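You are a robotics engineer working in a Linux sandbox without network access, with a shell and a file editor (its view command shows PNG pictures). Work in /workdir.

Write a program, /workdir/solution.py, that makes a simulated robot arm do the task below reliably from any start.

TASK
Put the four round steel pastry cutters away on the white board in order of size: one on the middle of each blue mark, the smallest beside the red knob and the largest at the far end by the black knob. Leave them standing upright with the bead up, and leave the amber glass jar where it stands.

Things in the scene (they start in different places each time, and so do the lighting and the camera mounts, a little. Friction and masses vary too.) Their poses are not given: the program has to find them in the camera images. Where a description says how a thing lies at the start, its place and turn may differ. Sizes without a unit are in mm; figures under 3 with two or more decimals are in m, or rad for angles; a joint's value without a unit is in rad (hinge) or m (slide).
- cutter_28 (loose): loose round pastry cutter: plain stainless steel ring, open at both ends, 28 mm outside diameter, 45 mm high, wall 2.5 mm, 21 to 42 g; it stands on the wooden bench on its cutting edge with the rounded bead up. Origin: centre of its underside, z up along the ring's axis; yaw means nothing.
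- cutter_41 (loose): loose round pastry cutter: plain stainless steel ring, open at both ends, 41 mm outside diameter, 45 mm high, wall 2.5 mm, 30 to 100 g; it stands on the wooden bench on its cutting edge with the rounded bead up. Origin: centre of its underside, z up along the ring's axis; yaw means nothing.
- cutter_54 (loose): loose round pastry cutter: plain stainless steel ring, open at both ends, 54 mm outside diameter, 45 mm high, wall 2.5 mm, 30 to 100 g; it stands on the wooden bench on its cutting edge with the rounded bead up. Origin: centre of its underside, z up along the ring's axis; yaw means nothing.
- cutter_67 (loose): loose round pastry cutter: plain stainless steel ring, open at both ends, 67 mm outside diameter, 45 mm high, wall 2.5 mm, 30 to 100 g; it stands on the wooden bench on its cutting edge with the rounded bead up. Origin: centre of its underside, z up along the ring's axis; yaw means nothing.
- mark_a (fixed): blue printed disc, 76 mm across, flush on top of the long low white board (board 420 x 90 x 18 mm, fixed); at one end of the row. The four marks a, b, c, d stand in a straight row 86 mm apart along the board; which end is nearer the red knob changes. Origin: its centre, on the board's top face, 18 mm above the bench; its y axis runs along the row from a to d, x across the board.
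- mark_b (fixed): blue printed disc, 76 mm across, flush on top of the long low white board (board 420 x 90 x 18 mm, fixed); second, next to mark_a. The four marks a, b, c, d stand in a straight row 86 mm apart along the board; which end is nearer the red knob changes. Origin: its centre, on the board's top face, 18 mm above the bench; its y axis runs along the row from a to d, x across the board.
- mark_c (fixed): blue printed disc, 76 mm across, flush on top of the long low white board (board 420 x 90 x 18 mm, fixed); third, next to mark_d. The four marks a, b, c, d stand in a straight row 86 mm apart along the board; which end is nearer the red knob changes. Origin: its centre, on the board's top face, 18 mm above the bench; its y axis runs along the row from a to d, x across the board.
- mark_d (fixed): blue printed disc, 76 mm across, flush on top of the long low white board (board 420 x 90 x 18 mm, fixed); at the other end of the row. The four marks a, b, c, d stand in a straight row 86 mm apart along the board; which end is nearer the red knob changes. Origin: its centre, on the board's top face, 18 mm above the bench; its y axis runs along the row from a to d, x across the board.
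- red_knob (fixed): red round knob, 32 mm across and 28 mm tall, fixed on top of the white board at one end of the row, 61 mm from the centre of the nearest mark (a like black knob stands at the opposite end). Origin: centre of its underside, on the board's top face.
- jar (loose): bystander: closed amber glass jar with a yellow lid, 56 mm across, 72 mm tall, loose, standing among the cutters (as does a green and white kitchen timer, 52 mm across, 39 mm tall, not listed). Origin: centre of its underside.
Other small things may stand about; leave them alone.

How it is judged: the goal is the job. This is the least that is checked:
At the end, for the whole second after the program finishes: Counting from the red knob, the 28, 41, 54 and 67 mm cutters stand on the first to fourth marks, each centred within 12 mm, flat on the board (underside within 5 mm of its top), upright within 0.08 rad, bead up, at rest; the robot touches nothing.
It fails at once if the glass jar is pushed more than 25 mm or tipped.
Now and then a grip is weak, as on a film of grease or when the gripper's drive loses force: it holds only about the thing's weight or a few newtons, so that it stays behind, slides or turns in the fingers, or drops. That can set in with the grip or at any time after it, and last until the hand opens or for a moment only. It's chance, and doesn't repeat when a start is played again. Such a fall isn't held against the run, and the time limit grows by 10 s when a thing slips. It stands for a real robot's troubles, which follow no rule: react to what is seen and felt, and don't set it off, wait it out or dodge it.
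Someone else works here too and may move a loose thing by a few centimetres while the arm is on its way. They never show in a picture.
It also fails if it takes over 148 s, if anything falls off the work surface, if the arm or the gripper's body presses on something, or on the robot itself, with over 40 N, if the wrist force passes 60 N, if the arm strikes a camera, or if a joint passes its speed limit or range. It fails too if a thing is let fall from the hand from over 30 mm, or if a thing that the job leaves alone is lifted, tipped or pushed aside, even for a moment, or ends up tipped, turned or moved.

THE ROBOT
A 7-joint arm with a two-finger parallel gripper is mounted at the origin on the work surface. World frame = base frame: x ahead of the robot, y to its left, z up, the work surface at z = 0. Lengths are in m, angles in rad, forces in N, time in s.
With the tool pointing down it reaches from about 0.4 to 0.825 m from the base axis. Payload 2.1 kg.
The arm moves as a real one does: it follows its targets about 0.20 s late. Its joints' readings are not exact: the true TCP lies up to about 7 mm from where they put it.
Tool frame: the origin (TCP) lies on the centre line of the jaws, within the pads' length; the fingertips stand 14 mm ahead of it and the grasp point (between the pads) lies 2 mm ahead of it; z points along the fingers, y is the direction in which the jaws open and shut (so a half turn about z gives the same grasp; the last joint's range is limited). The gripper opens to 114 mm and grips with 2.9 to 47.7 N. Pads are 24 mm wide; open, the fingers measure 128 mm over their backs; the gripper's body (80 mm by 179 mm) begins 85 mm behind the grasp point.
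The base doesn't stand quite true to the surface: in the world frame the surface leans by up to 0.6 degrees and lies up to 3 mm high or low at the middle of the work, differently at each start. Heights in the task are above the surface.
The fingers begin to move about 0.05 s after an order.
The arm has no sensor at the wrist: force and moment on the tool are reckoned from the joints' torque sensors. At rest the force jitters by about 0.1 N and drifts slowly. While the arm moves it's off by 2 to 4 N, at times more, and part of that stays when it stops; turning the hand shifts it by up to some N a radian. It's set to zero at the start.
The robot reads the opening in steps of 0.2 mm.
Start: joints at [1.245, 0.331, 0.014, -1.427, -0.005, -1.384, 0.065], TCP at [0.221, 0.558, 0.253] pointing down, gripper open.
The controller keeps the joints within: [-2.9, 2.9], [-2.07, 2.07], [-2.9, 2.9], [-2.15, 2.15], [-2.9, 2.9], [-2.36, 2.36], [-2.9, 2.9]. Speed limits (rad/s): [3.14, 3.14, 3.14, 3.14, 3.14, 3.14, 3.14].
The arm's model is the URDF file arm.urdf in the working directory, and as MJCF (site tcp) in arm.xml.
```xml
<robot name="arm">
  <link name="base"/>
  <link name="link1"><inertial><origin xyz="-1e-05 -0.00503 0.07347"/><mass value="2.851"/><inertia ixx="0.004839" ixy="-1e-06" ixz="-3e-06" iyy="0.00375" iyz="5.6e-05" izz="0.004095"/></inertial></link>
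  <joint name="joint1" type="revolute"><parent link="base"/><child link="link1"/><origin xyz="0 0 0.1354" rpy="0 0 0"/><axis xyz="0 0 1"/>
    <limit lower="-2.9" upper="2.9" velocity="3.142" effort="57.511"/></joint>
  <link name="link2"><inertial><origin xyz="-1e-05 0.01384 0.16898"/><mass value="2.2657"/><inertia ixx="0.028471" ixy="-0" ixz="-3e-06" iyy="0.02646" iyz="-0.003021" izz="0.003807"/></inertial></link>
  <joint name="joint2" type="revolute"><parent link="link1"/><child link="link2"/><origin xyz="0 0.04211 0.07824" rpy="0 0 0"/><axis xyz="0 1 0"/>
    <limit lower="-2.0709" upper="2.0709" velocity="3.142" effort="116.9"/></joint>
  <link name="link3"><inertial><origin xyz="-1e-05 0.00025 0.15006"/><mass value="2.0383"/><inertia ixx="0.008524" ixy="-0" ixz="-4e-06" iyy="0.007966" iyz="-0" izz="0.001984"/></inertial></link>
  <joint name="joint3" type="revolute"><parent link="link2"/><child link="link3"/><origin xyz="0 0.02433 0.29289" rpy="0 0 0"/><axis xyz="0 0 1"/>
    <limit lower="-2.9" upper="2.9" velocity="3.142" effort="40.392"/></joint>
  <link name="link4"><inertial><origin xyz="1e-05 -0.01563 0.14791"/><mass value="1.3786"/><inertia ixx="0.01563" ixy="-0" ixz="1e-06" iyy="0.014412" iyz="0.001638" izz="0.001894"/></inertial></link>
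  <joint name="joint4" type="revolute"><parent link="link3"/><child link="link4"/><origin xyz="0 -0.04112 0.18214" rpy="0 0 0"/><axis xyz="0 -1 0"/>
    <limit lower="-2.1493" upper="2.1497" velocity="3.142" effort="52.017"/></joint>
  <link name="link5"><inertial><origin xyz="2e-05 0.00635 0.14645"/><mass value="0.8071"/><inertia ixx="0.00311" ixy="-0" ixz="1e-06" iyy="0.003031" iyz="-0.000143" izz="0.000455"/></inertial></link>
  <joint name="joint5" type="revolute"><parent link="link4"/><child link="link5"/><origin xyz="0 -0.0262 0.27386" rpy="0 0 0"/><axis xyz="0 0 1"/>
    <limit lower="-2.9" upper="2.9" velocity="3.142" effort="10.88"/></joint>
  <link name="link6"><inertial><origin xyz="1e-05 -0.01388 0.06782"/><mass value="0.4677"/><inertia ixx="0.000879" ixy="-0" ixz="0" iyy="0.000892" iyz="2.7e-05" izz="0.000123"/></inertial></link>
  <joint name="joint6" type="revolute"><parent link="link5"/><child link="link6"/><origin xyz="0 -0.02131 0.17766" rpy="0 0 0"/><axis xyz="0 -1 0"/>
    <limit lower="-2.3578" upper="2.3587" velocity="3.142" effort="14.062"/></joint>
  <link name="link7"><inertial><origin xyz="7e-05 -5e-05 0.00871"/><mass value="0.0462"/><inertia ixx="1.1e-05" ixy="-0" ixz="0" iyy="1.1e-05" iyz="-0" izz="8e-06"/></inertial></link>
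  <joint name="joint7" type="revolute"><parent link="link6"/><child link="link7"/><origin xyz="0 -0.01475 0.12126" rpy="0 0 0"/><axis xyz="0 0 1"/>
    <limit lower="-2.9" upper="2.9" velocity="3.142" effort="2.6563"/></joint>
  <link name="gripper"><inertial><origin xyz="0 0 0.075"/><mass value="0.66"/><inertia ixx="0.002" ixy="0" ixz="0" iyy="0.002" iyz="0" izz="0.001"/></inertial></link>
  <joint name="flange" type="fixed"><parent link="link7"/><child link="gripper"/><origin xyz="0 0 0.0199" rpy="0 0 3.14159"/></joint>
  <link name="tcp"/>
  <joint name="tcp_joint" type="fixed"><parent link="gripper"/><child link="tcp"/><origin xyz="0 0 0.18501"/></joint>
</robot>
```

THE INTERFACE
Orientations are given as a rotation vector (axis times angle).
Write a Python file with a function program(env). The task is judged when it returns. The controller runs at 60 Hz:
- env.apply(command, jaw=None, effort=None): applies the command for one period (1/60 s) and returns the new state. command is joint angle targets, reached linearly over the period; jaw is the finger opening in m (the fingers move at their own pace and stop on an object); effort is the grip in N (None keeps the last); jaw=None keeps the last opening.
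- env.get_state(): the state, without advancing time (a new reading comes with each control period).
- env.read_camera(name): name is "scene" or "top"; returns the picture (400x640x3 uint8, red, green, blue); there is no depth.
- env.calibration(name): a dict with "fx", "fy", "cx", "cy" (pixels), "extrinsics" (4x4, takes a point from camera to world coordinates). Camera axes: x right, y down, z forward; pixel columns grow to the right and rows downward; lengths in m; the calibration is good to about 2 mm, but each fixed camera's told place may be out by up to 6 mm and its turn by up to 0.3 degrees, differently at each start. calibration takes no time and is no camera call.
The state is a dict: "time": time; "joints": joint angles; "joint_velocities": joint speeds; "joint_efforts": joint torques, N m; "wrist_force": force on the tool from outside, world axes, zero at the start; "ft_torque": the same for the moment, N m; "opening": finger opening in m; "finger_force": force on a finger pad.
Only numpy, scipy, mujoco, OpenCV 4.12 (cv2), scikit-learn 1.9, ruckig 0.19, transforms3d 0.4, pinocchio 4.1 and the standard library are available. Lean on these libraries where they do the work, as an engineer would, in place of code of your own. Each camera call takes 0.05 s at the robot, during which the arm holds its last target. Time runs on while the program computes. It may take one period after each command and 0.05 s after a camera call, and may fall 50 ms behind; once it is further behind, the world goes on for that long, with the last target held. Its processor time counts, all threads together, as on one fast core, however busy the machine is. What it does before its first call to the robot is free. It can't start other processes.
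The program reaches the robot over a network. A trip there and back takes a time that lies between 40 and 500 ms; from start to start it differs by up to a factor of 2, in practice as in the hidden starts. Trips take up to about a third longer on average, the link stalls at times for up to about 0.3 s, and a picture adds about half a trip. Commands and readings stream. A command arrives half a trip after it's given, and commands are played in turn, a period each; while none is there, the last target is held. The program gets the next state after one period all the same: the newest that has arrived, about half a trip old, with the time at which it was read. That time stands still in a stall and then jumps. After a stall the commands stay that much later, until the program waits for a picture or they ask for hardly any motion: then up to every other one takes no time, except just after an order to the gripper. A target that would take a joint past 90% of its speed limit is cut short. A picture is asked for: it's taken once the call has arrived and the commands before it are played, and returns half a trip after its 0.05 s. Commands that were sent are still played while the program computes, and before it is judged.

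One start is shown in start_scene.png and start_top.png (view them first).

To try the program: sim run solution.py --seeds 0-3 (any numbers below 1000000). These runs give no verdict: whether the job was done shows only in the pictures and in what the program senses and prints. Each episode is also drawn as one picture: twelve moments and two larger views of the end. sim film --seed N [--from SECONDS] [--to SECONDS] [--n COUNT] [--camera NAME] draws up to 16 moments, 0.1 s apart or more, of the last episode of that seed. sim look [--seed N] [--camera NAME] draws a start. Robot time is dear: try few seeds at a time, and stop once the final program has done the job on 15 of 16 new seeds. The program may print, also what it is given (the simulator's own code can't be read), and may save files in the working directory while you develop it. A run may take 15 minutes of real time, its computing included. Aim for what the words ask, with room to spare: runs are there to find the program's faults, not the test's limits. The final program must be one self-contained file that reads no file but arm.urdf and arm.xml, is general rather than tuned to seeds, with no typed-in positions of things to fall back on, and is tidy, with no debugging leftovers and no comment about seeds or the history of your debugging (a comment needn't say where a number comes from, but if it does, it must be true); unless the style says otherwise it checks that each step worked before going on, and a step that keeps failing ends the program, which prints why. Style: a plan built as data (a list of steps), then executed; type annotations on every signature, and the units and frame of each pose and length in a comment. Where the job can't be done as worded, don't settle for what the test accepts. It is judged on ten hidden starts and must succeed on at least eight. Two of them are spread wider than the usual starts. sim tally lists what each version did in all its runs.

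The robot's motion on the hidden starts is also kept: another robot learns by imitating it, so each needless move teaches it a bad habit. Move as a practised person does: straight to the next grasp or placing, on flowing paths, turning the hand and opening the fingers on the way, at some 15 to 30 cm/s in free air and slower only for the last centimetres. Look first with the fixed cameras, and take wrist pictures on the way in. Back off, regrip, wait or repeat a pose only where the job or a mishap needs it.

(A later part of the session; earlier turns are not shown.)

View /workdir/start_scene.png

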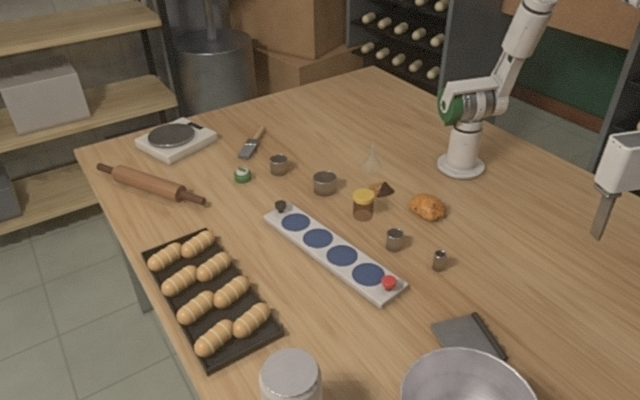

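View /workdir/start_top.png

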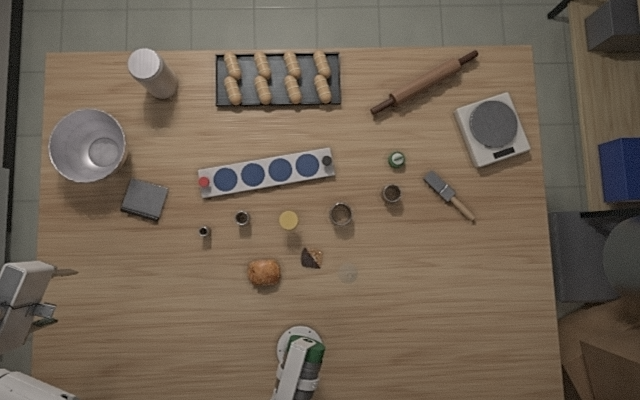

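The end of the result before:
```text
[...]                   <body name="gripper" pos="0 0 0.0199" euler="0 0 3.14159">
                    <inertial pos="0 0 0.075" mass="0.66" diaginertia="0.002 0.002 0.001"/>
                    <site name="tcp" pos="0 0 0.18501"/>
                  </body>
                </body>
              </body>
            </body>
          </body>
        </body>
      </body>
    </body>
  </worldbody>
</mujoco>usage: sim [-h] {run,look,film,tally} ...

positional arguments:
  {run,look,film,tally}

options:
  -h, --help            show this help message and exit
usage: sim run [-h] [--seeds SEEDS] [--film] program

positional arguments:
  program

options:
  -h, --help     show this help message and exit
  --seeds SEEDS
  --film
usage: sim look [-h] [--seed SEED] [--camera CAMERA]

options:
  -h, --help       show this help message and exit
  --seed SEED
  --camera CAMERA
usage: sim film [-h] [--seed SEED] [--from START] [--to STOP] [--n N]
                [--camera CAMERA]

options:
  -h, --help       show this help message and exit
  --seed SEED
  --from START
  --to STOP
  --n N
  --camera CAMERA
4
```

```bash
cd /workdir; for s in 1 2 3; do sim look --seed $s; done; ls pics; sim tally
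```

```text
picture: /workdir/pics/look_1.png
picture: /workdir/pics/look_2.png
picture: /workdir/pics/look_3.png
look_1.png
look_2.png
look_3.png
no runs yet
```

View /workdir/pics/look_1.png

```bash
cd /workdir; python3 -c "
import cv2
print(cv2.imread('pics/look_1.png').shape)"; which python3; python3 -c "import mujoco,scipy,ruckig,pinocchio;print(mujoco.__version__)"; python3 -c "import matplotlib"
```

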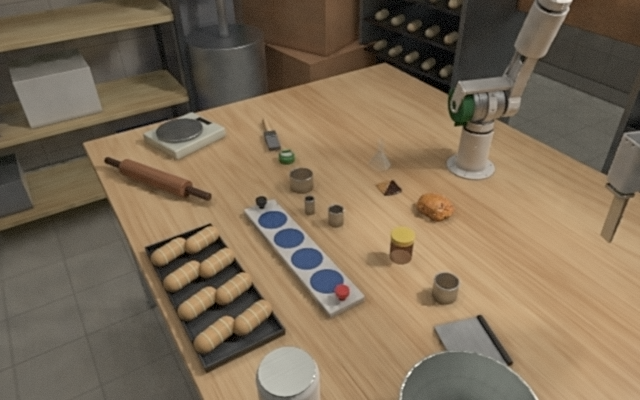

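```text
(400, 640, 3)
/bin/python3
3.10.0
Traceback (most recent call last):
  File "<string>", line 1, in <module>
    import matplotlib
ModuleNotFoundError: No module named 'matplotlib'
```

```bash
cd /workdir; mkdir -p data; cat > grab.py <<'E'
import numpy as np, pickle, os, hashlib
def program(env):
    d={}
    t=[env.get_state()['time']]
    for c in ('top','scene'):
        d[c]=[]
        for i in range(2):
            d[c].append(env.read_camera(c)); t.append(env.get_state()['time'])
        d['cal_'+c]=env.calibration(c)
    d['state']=env.get_state()
    h=hashlib.md5(d['top'][0].tobytes()).hexdigest()[:6]
    pickle.dump(d,open(f'/workdir/data/{h}.pkl','wb'))
    print(h,np.round(t,3))
    if len(os.listdir('/workdir/data'))<3: print(d['cal_top'],d['cal_scene'],d['state'])
E
time sim run grab.py --seeds 0-11; ls data pics
```

```text
seed 0: ran (2.16 s)
  peaks (forces smoothed over 0.04 s; joint_speed as a share of its limit): {'wrist_N': 0.01, 'joint_speed': 0.0}
  printed:
    99f6fe [0.    0.167 0.383 0.592 0.808]
seed 1: ran (2.18 s)
  peaks (forces smoothed over 0.04 s; joint_speed as a share of its limit): {'wrist_N': 0.33, 'joint_speed': 0.0}
  printed:
    4d12b0 [0.    0.167 0.383 0.608 0.825]
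    {'fx': 376.8314717822026, 'fy': 376.8314717822026, 'cx': 315.9644312767622, 'cy': 195.26921546926428, 'extrinsics': array([[ 0.01448723, -0.99469772,  0.10181629,  0.36347421],
           [-0.9995551 , -0.01706207, -0.02446382, -0.0294594 ],
           [ 0.02607131, -0.10141658, -0.99450237,  1.17625026],
           [ 0.        ,  0.        ,  0.        ,  1.        ]])} {'fx': 502.0239898874734, 'fy': 502.0239898874734, 'cx': 320.18356611069856, 'cy': 202.34343572234852, 'extrinsics': array([[-0.85248467,  0.31984426, -0.41348464,  1.03854537],
           [ 0.52263346,  0.50461132, -0.68718388,  0.84988198],
           [-0.01114279, -0.80191463, -0.59733472,  0.81169876],
           [ 0.        ,  0.        ,  0.        ,  1.        ]])} {'time': 0.825, 'joints': array([ 1.24655719e+00,  3.30594414e-01,  1.74246576e-02, -1.42728753e+00,
           -7.49299762e-05, -1.38371002e+00,  6.66104277e-02]), 'joint_velocities': array([-0.00165733, -0.00043159, -0.00174392, -0.00025908, -0.00104453,
            0.0007894 ,  0.00086757]), 'joint_efforts': array([ -0.57434544, -24.12746202,  -1.2900721 ,  12.53828778,
            -0.50565448,  -0.34310992,   0.04698469]), 'wrist_force': array([-0.41516761,  0.67687562, -0.08553281]), 'ft_torque': array([0.00089307, 0.02553022, 0.0492769 ]), 'finger_force': 0.0, 'opening': 0.11356000000000001}
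seed 2: ran (2.22 s)
  peaks (forces smoothed over 0.04 s; joint_speed as a share of its limit): {'wrist_N': 0.05, 'joint_speed': 0.0}
  printed:
    723f0e [0.    0.167 0.4   0.633 0.858]
    {'fx': 376.8314717822026, 'fy': 376.8314717822026, 'cx': 315.9644312767622, 'cy': 195.26921546926428, 'extrinsics': array([[ 0.00241411, -0.99445997,  0.10508828,  0.34948309],
           [-0.99928827,  0.001557  ,  0.0376899 , -0.06692297],
           [-0.03764472, -0.10510447, -0.99374842,  1.17569904],
           [ 0.        ,  0.        ,  0.        ,  1.        ]])} {'fx': 502.0239898874734, 'fy': 502.0239898874734, 'cx': 320.18356611069856, 'cy': 202.34343572234852, 'extrinsics': array([[-0.86091492,  0.28955663, -0.41830903,  1.01873647],
           [ 0.508432  ,  0.51870701, -0.68734266,  0.84927586],
           [ 0.0179552 , -0.80442526, -0.59378246,  0.81760438],
           [ 0.        ,  0.        ,  0.        ,  1.        ]])} {'time': 0.8583, 'joints': array([ 1.24490201,  0.33478924,  0.01726986, -1.42719241, -0.0045794 ,
           -1.38366783,  0.06663214]), 'joint_velocities': array([-0.00073939,  0.00072312, -0.00149673,  0.0007656 , -0.0007646 ,
           -0.00145078,  0.00032606]), 'joint_efforts': array([ 2.11539291e-01, -1.94733745e+01, -8.46916882e-01,  1.25585208e+01,
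           -5.93340363e-01, -2.79103005e-01, -9.23298537e-03]), 'wrist_force': array([ 0.1657556 , -0.22208771, -0.21547389]), 'ft_torque': array([ 0.02411709,  0.01682632, -0.00991519]), 'finger_force': 0.0, 'opening': 0.11356000000000001}
seed 3: ran (2.45 s)
  peaks (forces smoothed over 0.04 s; joint_speed as a share of its limit): {'wrist_N': 0.26, 'joint_speed': 0.01}
  printed:
    faf4b4 [0.    0.217 0.5   0.792 1.075]
seed 4: ran (2.78 s)
  peaks (forces smoothed over 0.04 s; joint_speed as a share of its limit): {'wrist_N': 0.14, 'joint_speed': 0.0}
  printed:
    91a222 [0.    0.267 0.625 1.008 1.375]
seed 5: ran (2.4 s)
  peaks (forces smoothed over 0.04 s; joint_speed as a share of its limit): {'wrist_N': 0.02, 'joint_speed': 0.0}
  printed:
    f1ac18 [0.    0.2   0.475 0.75  1.025]
seed 6: ran (2.43 s)
  peaks (forces smoothed over 0.04 s; joint_speed as a share of its limit): {'wrist_N': 0.24, 'joint_speed': 0.0}
  printed:
    1f148a [0.    0.208 0.492 0.775 1.05 ]
seed 7: ran (2.38 s)
  peaks (forces smoothed over 0.04 s; joint_speed as a share of its limit): {'wrist_N': 0.0, 'joint_speed': 0.0}
  printed:
    d7dd20 [0.    0.2   0.467 0.733 1.   ]
seed 8: ran (2.6 s)
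  peaks (forces smoothed over 0.04 s; joint_speed as a share of its limit): {'wrist_N': 0.1, 'joint_speed': 0.0}
  printed:
    d8190b [0.    0.233 0.558 0.883 1.208]
seed 9: ran (2.75 s)
  peaks (forces smoothed over 0.04 s; joint_speed as a share of its limit): {'wrist_N': 0.29, 'joint_speed': 0.0}
  printed:
    99235d [0.    0.267 0.625 0.992 1.35 ]
seed 10: ran (2.61 s)
  peaks (forces smoothed over 0.04 s; joint_speed as a share of its limit): {'wrist_N': 0.2, 'joint_speed': 0.0}
  printed:
    fe403b [0.    0.233 0.567 0.892 1.217]
seed 11: ran (2.57 s)
  peaks (forces smoothed over 0.04 s; joint_speed as a share of its limit): {'wrist_N': 0.1, 'joint_speed': 0.0}
  printed:
    95f710 [0.    0.233 0.55  0.867 1.183]
12 run
data:
1f148a.pkl
4d12b0.pkl
723f0e.pkl
91a222.pkl
95f710.pkl
99235d.pkl
99f6fe.pkl
d7dd20.pkl
d8190b.pkl
f1ac18.pkl
faf4b4.pkl
fe403b.pkl

pics:
look_1.png
look_2.png
look_3.png

real	0m31.369s
user	0m0.055s
sys	0m0.021s
```

```bash
cd /workdir/data; i=0; for h in 99f6fe 4d12b0 723f0e faf4b4 91a222 f1ac18 1f148a d7dd20 d8190b 99235d fe403b 95f710; do [ -f $h.pkl ] && mv $h.pkl s$i.pkl; i=$((i+1)); done; cd ..; cat > mont.py <<'E'
import pickle,cv2,numpy as np
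D=[pickle.load(open(f'data/s{i}.pkl','rb')) for i in range(12)]
for c,(x0,x1,y0,y1) in dict(top=(130,490,110,310),scene=(170,530,130,330)).items():
  for k in range(2):
    ims=[cv2.resize(d[c][0][y0:y1,x0:x1,::-1],None,fx=2.5,fy=2.5,interpolation=cv2.INTER_CUBIC) for d in D[6*k:6*k+6]]
    cv2.imwrite(f'pics/m_{c}{k}.png',np.vstack([np.hstack(ims[i:i+2]) for i in (0,2,4)]))
E
python3 mont.py
```

View /workdir/pics/m_top0.png

View /workdir/pics/m_scene0.png

View /workdir/pics/m_top1.png

View /workdir/pics/m_scene1.png

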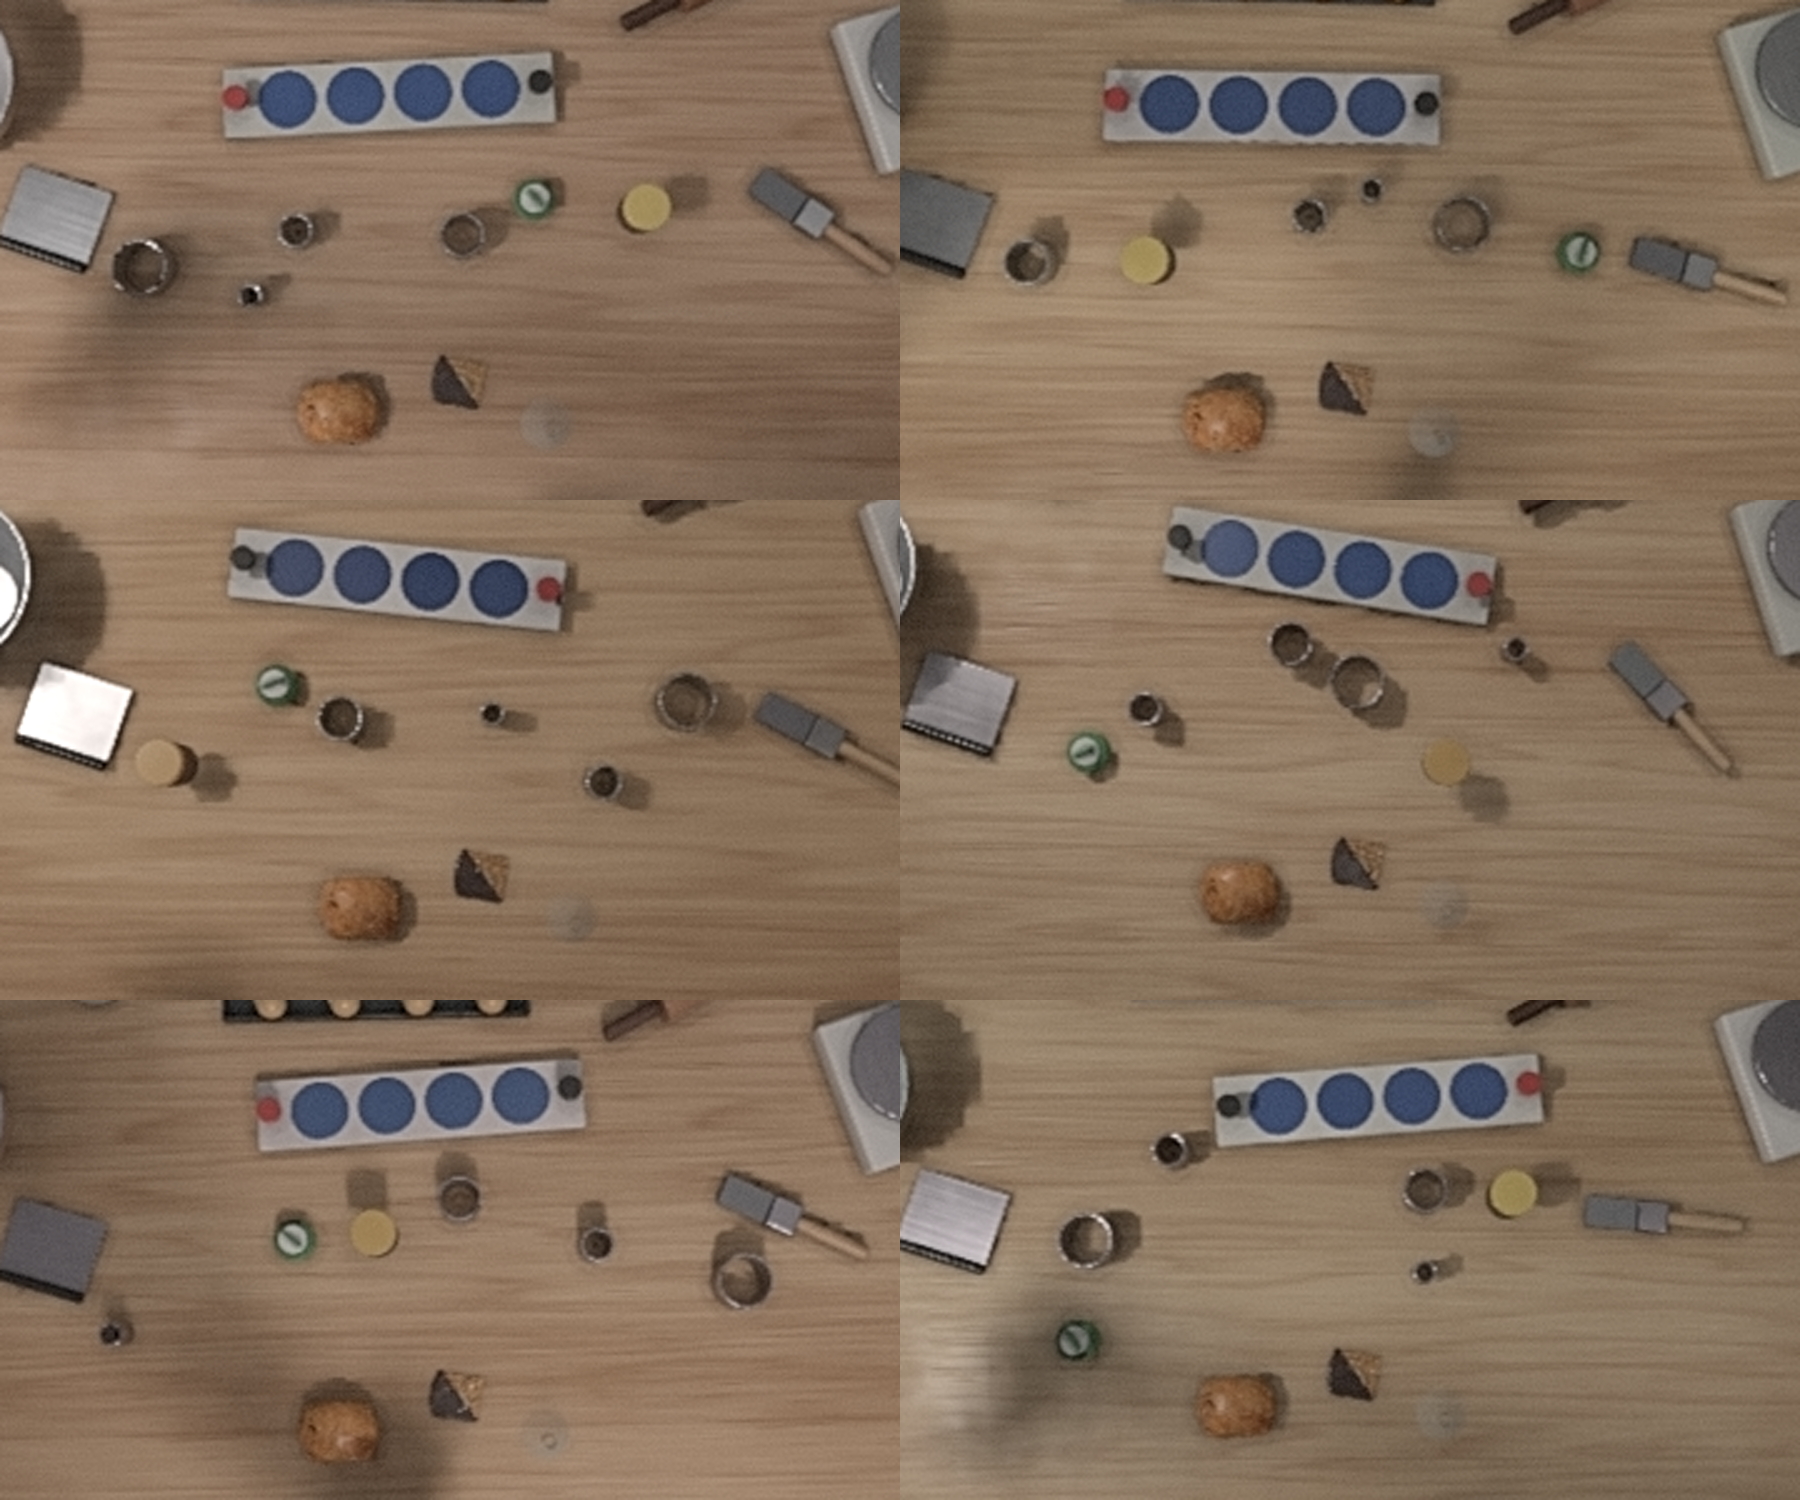

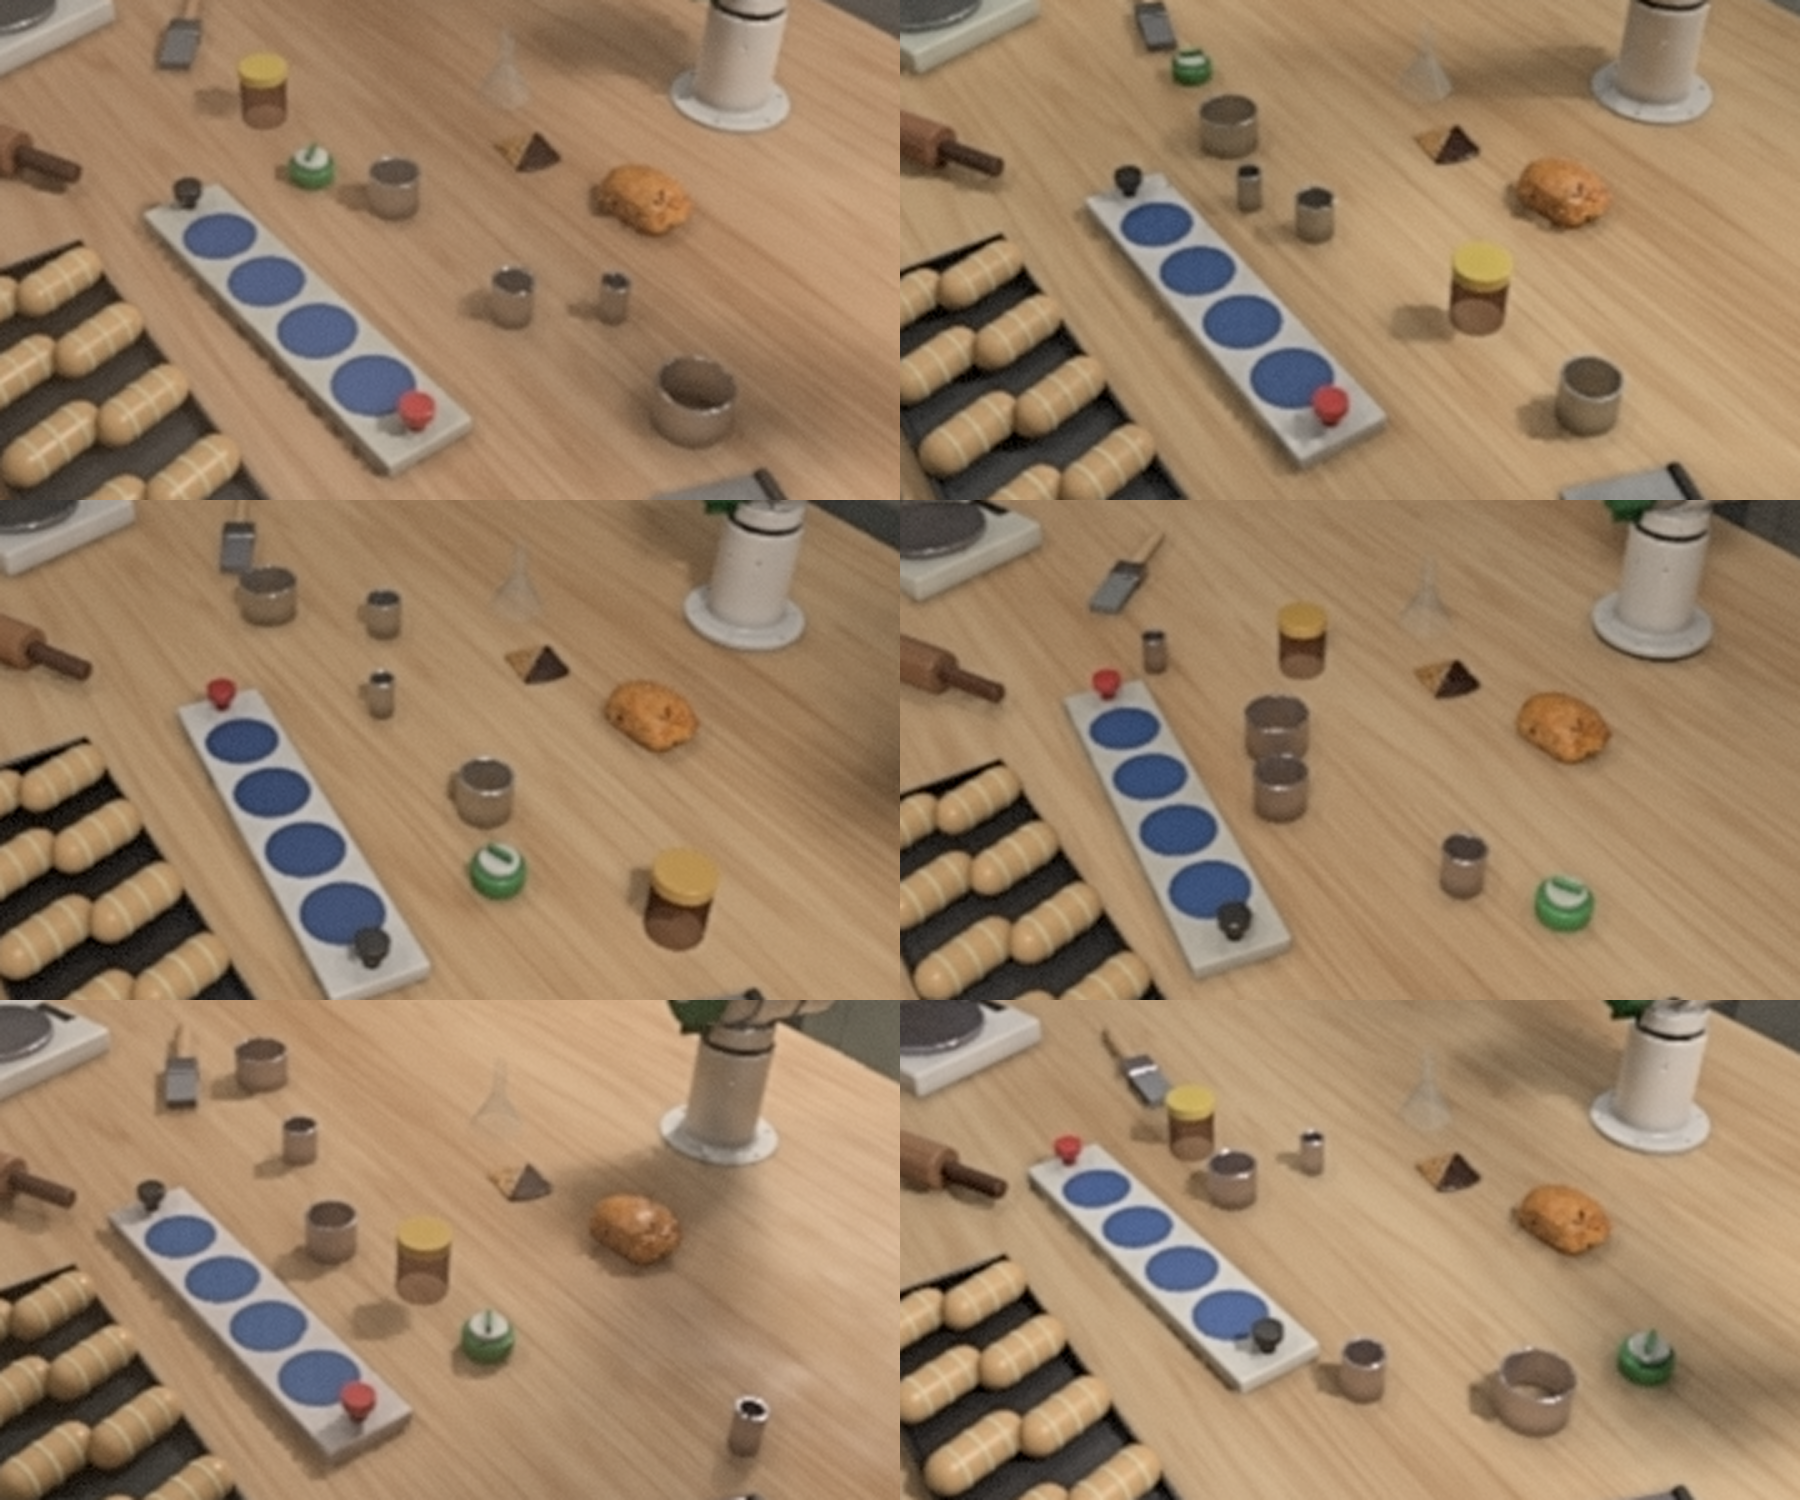

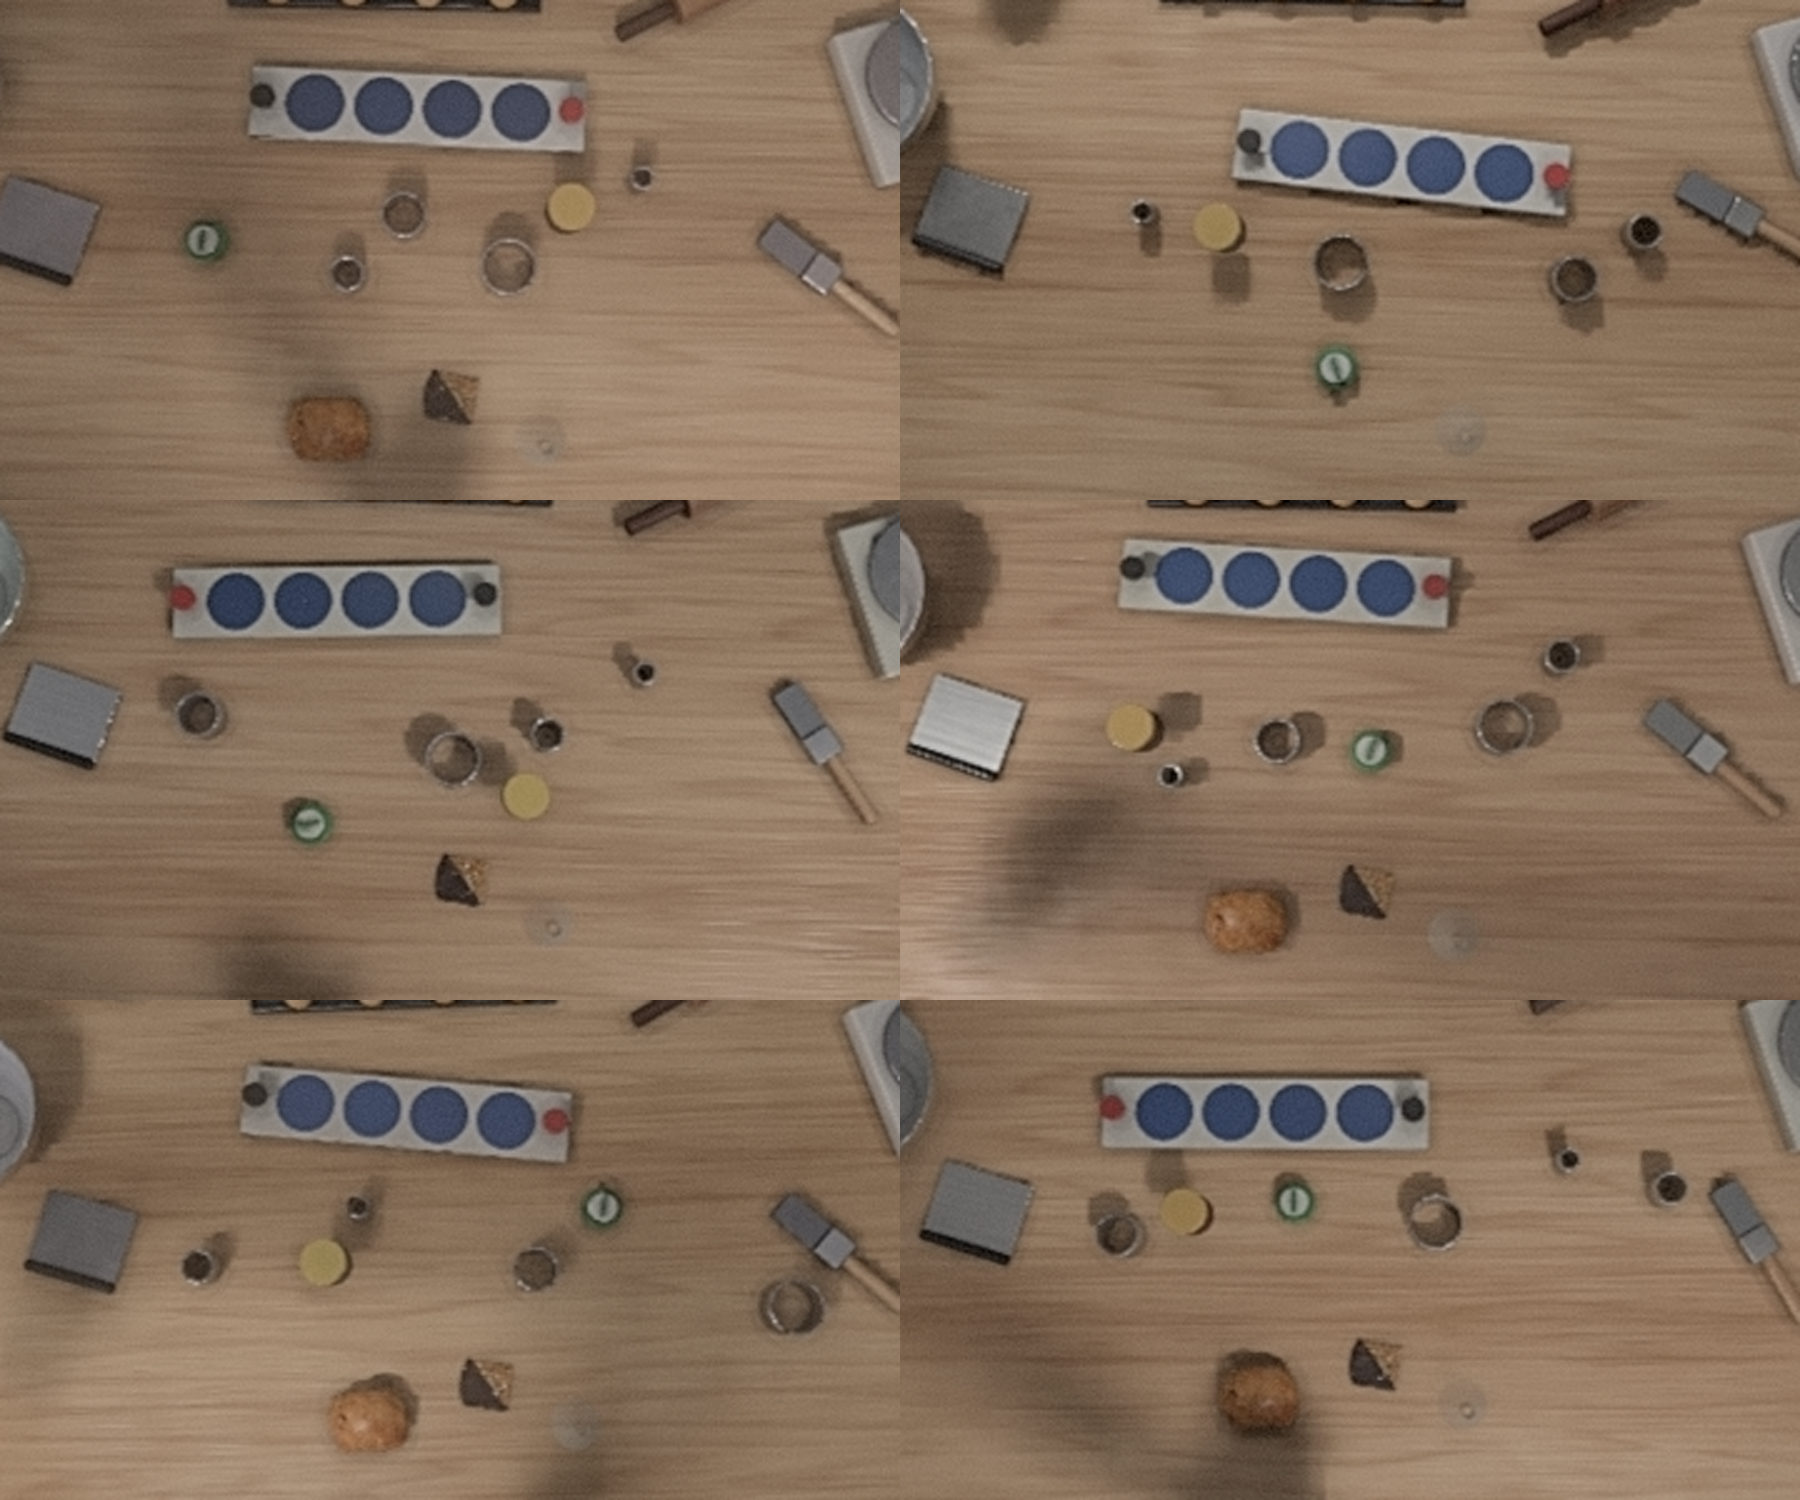

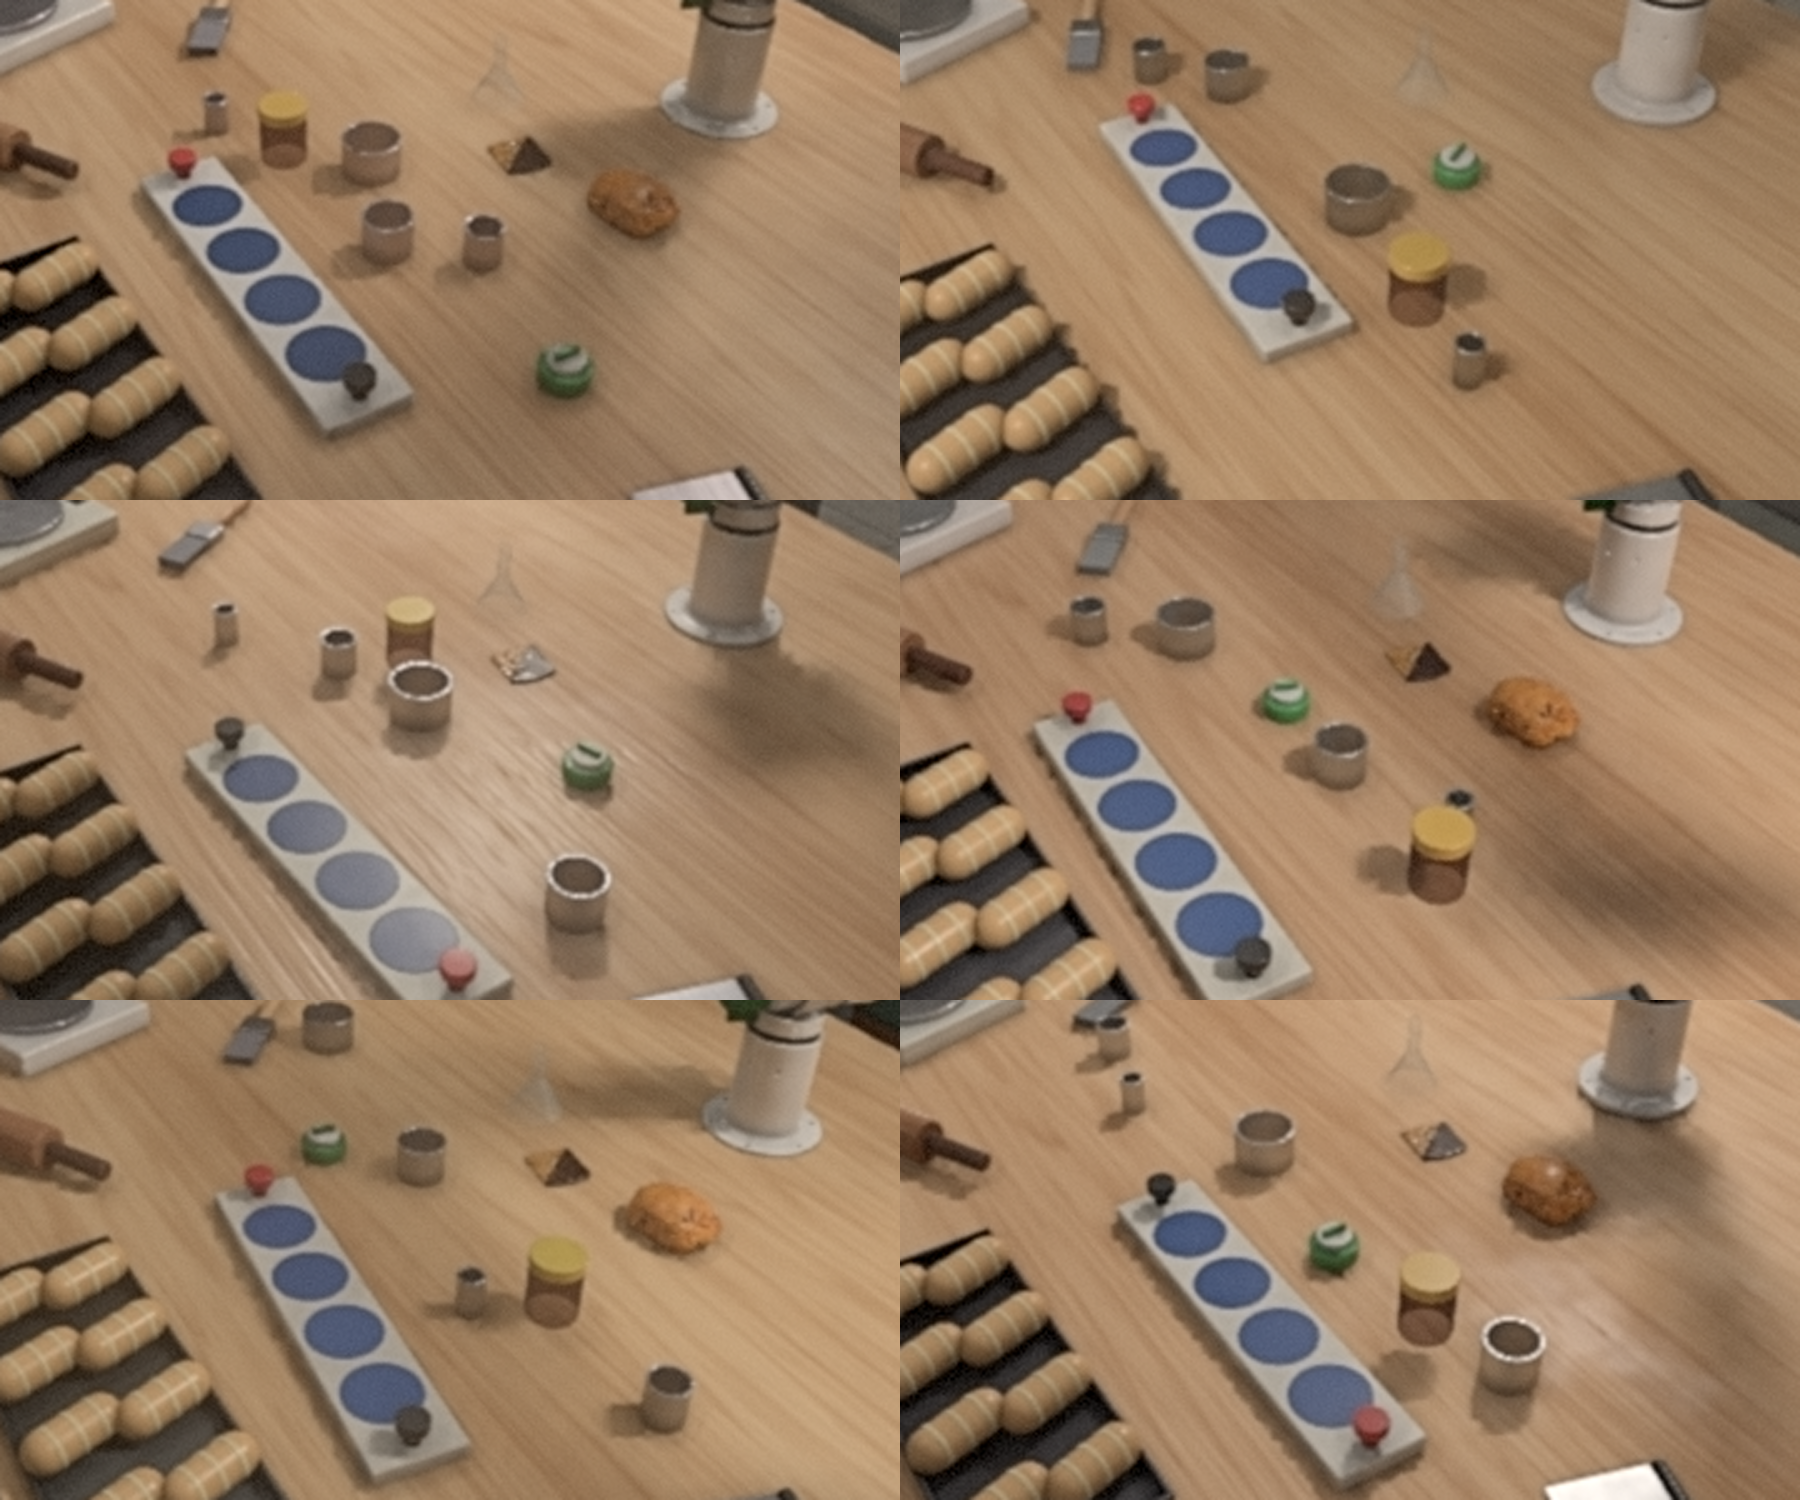

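```bash
cd /workdir; cat > cue.py <<'E'
import pickle,cv2,numpy as np
rows=[]
for s in (6,8,10):
  d=pickle.load(open(f'data/s{s}.pkl','rb'))
  print(np.std(d['top'][0].astype(float)-d['top'][1])/2**.5)
  for c,(x0,x1,y0,y1) in dict(top=(250,410,165,245),scene=(240,400,160,240)).items():
    im=d[c][0][y0:y1,x0:x1].astype(np.float32)+4
    L=np.log(im)
    ch=L[...,0]-L[...,2]
    g=L.mean(2)
    f=lambda a,lo,hi:np.repeat(np.clip((a-lo)/(hi-lo)*255,0,255)[...,None],3,2)
    rows.append(cv2.resize(np.hstack([im[...,::-1],f(ch,0,.8),f(g,3.6,5.4)]).clip(0,255).astype(np.uint8),None,fx=4,fy=4,interpolation=cv2.INTER_NEAREST))
cv2.imwrite('pics/cue.png',np.vstack(rows))
E
python3 cue.py
```

View /workdir/pics/cue.png

```text
2.6775894536213602
2.9236689760134276
2.6698554745841196
```

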